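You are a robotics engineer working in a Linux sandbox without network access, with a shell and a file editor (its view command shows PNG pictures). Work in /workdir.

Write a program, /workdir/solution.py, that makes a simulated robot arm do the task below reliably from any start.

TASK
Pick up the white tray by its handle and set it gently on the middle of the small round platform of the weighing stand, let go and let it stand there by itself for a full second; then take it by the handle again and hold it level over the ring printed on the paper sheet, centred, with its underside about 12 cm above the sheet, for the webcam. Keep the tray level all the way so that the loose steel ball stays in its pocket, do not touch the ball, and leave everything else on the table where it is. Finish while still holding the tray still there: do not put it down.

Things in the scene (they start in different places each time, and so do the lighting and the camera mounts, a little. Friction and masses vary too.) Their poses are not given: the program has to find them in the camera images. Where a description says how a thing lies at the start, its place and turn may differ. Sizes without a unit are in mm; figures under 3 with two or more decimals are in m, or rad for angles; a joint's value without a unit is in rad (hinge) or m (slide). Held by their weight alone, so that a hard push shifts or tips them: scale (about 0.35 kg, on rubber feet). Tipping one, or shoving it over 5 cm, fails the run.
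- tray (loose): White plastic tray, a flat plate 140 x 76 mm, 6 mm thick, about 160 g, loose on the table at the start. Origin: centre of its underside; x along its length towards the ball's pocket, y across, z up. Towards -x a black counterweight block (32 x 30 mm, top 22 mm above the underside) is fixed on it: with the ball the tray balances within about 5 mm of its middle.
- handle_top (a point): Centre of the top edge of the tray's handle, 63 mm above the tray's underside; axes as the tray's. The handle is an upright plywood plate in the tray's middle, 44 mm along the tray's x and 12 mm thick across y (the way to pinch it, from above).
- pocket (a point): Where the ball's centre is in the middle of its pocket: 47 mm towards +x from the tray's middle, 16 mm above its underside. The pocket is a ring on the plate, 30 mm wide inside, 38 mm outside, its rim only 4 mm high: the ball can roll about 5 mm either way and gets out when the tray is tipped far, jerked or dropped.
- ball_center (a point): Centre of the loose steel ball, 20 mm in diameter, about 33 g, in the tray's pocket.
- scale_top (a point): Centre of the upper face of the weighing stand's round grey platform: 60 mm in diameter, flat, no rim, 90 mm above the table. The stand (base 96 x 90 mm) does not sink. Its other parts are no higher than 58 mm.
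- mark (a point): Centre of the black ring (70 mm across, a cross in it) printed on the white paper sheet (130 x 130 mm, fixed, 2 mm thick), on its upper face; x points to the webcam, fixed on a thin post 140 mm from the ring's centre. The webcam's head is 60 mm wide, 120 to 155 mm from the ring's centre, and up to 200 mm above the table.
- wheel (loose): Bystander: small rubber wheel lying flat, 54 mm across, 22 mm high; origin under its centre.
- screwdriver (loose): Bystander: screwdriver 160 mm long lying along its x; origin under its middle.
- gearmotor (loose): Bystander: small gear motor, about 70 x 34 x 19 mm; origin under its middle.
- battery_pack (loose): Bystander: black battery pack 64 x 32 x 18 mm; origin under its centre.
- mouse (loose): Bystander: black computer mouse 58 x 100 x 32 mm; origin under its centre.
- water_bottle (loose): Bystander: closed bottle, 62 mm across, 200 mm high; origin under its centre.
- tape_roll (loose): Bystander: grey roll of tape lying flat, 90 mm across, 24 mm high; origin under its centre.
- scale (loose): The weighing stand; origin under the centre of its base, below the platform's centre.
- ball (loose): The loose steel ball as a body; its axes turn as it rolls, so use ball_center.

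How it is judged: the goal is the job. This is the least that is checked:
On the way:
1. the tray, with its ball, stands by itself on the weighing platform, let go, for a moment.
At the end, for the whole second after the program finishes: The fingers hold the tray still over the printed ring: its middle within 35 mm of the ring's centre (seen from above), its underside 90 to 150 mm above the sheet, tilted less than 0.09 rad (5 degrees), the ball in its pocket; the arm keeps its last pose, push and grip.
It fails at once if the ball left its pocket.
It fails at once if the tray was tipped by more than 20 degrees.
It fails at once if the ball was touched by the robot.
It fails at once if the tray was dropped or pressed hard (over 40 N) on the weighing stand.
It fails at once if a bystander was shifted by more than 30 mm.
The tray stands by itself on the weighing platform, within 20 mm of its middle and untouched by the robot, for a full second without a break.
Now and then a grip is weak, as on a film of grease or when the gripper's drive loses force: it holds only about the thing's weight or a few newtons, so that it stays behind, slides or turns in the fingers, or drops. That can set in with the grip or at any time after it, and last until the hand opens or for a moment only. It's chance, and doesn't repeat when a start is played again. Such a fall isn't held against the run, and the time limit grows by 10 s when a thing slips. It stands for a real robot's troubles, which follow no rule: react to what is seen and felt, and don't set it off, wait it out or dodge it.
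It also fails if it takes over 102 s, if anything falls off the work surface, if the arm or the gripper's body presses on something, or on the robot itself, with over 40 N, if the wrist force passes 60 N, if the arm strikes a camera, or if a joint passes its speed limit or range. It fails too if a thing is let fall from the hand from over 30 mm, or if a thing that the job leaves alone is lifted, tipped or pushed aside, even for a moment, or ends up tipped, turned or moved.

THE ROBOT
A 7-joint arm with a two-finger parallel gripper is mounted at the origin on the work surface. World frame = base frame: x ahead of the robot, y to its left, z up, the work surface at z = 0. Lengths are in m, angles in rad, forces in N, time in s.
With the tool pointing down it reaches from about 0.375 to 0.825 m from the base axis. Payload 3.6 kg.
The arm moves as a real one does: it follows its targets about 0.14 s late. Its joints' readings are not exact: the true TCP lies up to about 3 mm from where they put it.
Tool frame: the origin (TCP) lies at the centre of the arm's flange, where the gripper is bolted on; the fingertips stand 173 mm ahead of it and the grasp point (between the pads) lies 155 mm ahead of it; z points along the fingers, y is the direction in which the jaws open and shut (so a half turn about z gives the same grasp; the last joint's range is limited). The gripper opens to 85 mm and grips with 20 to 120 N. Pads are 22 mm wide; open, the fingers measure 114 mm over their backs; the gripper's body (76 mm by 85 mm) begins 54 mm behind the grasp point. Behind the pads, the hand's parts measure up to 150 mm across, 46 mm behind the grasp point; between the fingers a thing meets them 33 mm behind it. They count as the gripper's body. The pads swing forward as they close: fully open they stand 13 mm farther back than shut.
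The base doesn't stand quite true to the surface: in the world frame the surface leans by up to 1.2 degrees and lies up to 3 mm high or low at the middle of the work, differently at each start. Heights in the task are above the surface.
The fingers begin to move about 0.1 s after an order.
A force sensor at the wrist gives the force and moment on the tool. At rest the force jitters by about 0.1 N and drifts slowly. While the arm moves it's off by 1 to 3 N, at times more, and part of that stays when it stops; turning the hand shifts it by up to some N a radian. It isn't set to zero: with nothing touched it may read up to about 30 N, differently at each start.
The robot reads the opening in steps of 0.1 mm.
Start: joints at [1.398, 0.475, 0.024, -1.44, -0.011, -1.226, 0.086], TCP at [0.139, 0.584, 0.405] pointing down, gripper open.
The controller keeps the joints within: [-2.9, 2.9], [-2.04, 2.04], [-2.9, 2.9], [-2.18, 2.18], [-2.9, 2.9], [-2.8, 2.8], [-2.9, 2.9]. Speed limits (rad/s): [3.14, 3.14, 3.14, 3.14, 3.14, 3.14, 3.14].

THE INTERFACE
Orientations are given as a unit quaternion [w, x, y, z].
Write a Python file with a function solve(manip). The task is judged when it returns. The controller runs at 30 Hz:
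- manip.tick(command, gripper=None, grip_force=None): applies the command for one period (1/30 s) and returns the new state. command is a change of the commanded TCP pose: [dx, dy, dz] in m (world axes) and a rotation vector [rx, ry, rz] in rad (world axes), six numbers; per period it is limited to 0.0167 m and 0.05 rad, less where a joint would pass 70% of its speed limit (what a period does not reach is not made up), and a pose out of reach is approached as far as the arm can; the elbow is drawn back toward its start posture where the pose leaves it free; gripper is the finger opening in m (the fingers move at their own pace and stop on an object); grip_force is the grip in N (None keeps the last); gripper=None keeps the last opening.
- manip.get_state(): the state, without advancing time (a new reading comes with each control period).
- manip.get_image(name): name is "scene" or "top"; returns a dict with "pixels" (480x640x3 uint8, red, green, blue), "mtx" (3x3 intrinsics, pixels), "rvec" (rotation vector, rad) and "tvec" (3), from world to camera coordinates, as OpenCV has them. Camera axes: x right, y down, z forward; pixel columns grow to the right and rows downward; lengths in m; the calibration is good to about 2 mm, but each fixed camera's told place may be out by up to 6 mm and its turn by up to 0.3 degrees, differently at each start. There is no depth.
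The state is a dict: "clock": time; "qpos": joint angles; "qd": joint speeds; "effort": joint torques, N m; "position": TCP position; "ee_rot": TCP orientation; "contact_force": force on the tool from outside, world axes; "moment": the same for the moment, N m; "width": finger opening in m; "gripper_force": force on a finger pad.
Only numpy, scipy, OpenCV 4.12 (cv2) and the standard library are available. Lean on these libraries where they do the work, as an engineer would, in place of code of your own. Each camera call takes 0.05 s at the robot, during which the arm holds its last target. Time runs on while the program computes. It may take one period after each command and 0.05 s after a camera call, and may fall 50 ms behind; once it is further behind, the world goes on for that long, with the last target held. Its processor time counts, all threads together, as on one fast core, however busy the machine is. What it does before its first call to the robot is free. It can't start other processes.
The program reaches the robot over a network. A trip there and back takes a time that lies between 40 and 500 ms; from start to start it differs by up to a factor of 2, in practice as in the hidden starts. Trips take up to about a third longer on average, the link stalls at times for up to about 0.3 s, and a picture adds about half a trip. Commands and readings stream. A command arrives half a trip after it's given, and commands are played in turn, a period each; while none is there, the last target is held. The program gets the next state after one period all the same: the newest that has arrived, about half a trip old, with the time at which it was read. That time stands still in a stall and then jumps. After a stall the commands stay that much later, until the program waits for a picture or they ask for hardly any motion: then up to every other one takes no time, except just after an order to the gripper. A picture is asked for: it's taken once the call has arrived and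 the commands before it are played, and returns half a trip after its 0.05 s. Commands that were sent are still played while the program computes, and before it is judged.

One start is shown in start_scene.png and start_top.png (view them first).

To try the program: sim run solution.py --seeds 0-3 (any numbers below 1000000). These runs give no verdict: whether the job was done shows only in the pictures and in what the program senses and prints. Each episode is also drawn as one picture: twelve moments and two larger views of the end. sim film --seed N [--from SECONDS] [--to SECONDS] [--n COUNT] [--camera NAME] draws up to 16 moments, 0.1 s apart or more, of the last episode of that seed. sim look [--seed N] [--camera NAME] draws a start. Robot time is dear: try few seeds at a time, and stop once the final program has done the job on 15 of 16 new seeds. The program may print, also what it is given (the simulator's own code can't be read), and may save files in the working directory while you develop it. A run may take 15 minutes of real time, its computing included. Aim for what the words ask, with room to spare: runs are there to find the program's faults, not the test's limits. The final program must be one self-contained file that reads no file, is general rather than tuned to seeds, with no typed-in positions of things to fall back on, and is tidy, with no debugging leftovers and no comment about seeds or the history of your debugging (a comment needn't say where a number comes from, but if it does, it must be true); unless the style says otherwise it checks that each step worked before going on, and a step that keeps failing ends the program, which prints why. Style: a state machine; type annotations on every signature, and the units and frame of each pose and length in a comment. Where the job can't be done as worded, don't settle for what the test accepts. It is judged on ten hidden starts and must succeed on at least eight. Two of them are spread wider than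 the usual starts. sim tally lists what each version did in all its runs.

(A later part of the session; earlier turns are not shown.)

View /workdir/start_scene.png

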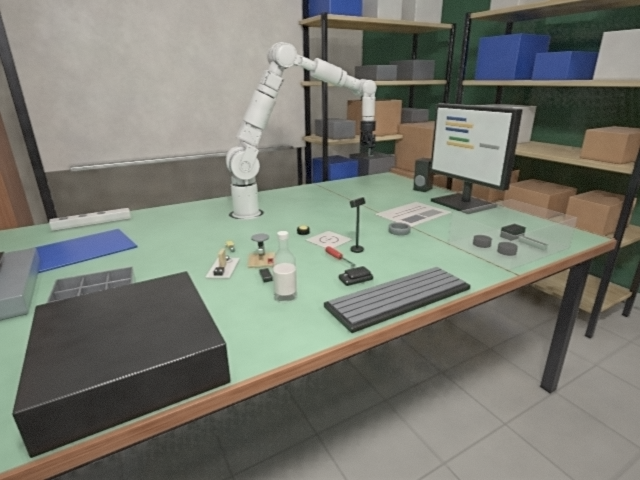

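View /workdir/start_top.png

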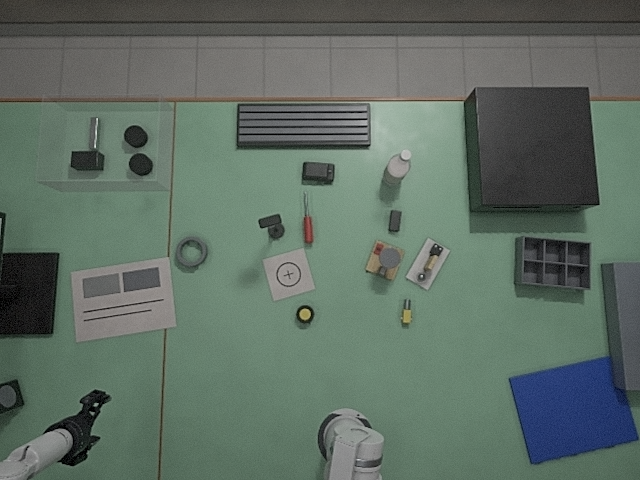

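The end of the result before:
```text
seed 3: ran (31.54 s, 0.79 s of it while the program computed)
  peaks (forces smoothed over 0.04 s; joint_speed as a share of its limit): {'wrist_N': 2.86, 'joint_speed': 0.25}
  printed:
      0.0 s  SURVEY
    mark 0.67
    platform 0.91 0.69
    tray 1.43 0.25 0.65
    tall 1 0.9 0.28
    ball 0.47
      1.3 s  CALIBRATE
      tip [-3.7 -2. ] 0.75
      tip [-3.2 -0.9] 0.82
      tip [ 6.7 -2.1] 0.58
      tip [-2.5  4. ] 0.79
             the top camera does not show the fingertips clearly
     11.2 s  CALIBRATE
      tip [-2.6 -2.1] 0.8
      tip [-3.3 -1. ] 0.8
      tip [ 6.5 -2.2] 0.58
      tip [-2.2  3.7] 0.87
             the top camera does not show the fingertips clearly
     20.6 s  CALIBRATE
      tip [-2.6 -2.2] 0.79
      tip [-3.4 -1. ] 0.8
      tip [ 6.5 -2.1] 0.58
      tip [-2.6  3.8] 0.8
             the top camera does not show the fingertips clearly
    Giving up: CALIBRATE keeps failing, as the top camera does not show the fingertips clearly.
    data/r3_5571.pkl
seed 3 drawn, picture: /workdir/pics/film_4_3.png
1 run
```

```bash
cd /workdir; sed -i 's/^from p1 import/from dev import/' t1.py; cat > t4.py <<'E'
from t1 import *
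import sys
log,pics=pickle.load(open(sys.argv[1],'rb'));out=[]
for n,im,k in pics[4:8]:
    s=log[k][0];H=Pose(s['position'],Rotation.from_quat(s['ee_rot'],scalar_first=True));print(s['qpos'].round(2),H.apply(UP*.173))
    v=mk(im);e=mk([p for p in pics if p[0]==n][0][1]);v=replace(v,shift=fingertip_error(v,e,H))
    out.append(np.vstack([overlay(v,[],H.apply(UP*.173),32,15),overlay(v,fingertip_model(H,v),H.apply(UP*.173),32,15)]))
cv2.imwrite('o.png',np.hstack(out)[...,::-1])
E
python3 t4.py data/r3_*
```

View /workdir/o.png

```text
[ 0.69  0.85 -0.17 -1.13 -0.53 -1.63 -0.93] [0.62045149 0.16426931 0.23644085]
  tip [-3.6 -2. ] 0.75
[ 0.69  0.85 -0.17 -1.13 -0.53 -1.63 -0.93] [0.620467  0.1642596 0.2364295]
  tip [-3.2 -0.9] 0.81
[-0.41  0.6   0.32 -1.39  0.63 -1.35 -1.89] [0.62005299 0.06342633 0.2341396 ]
  tip [ 6.7 -2.1] 0.58
[-0.41  0.6   0.32 -1.39  0.63 -1.35 -1.89] [0.620068   0.06349032 0.23485588]
  tip [-2.5  4. ] 0.78
```

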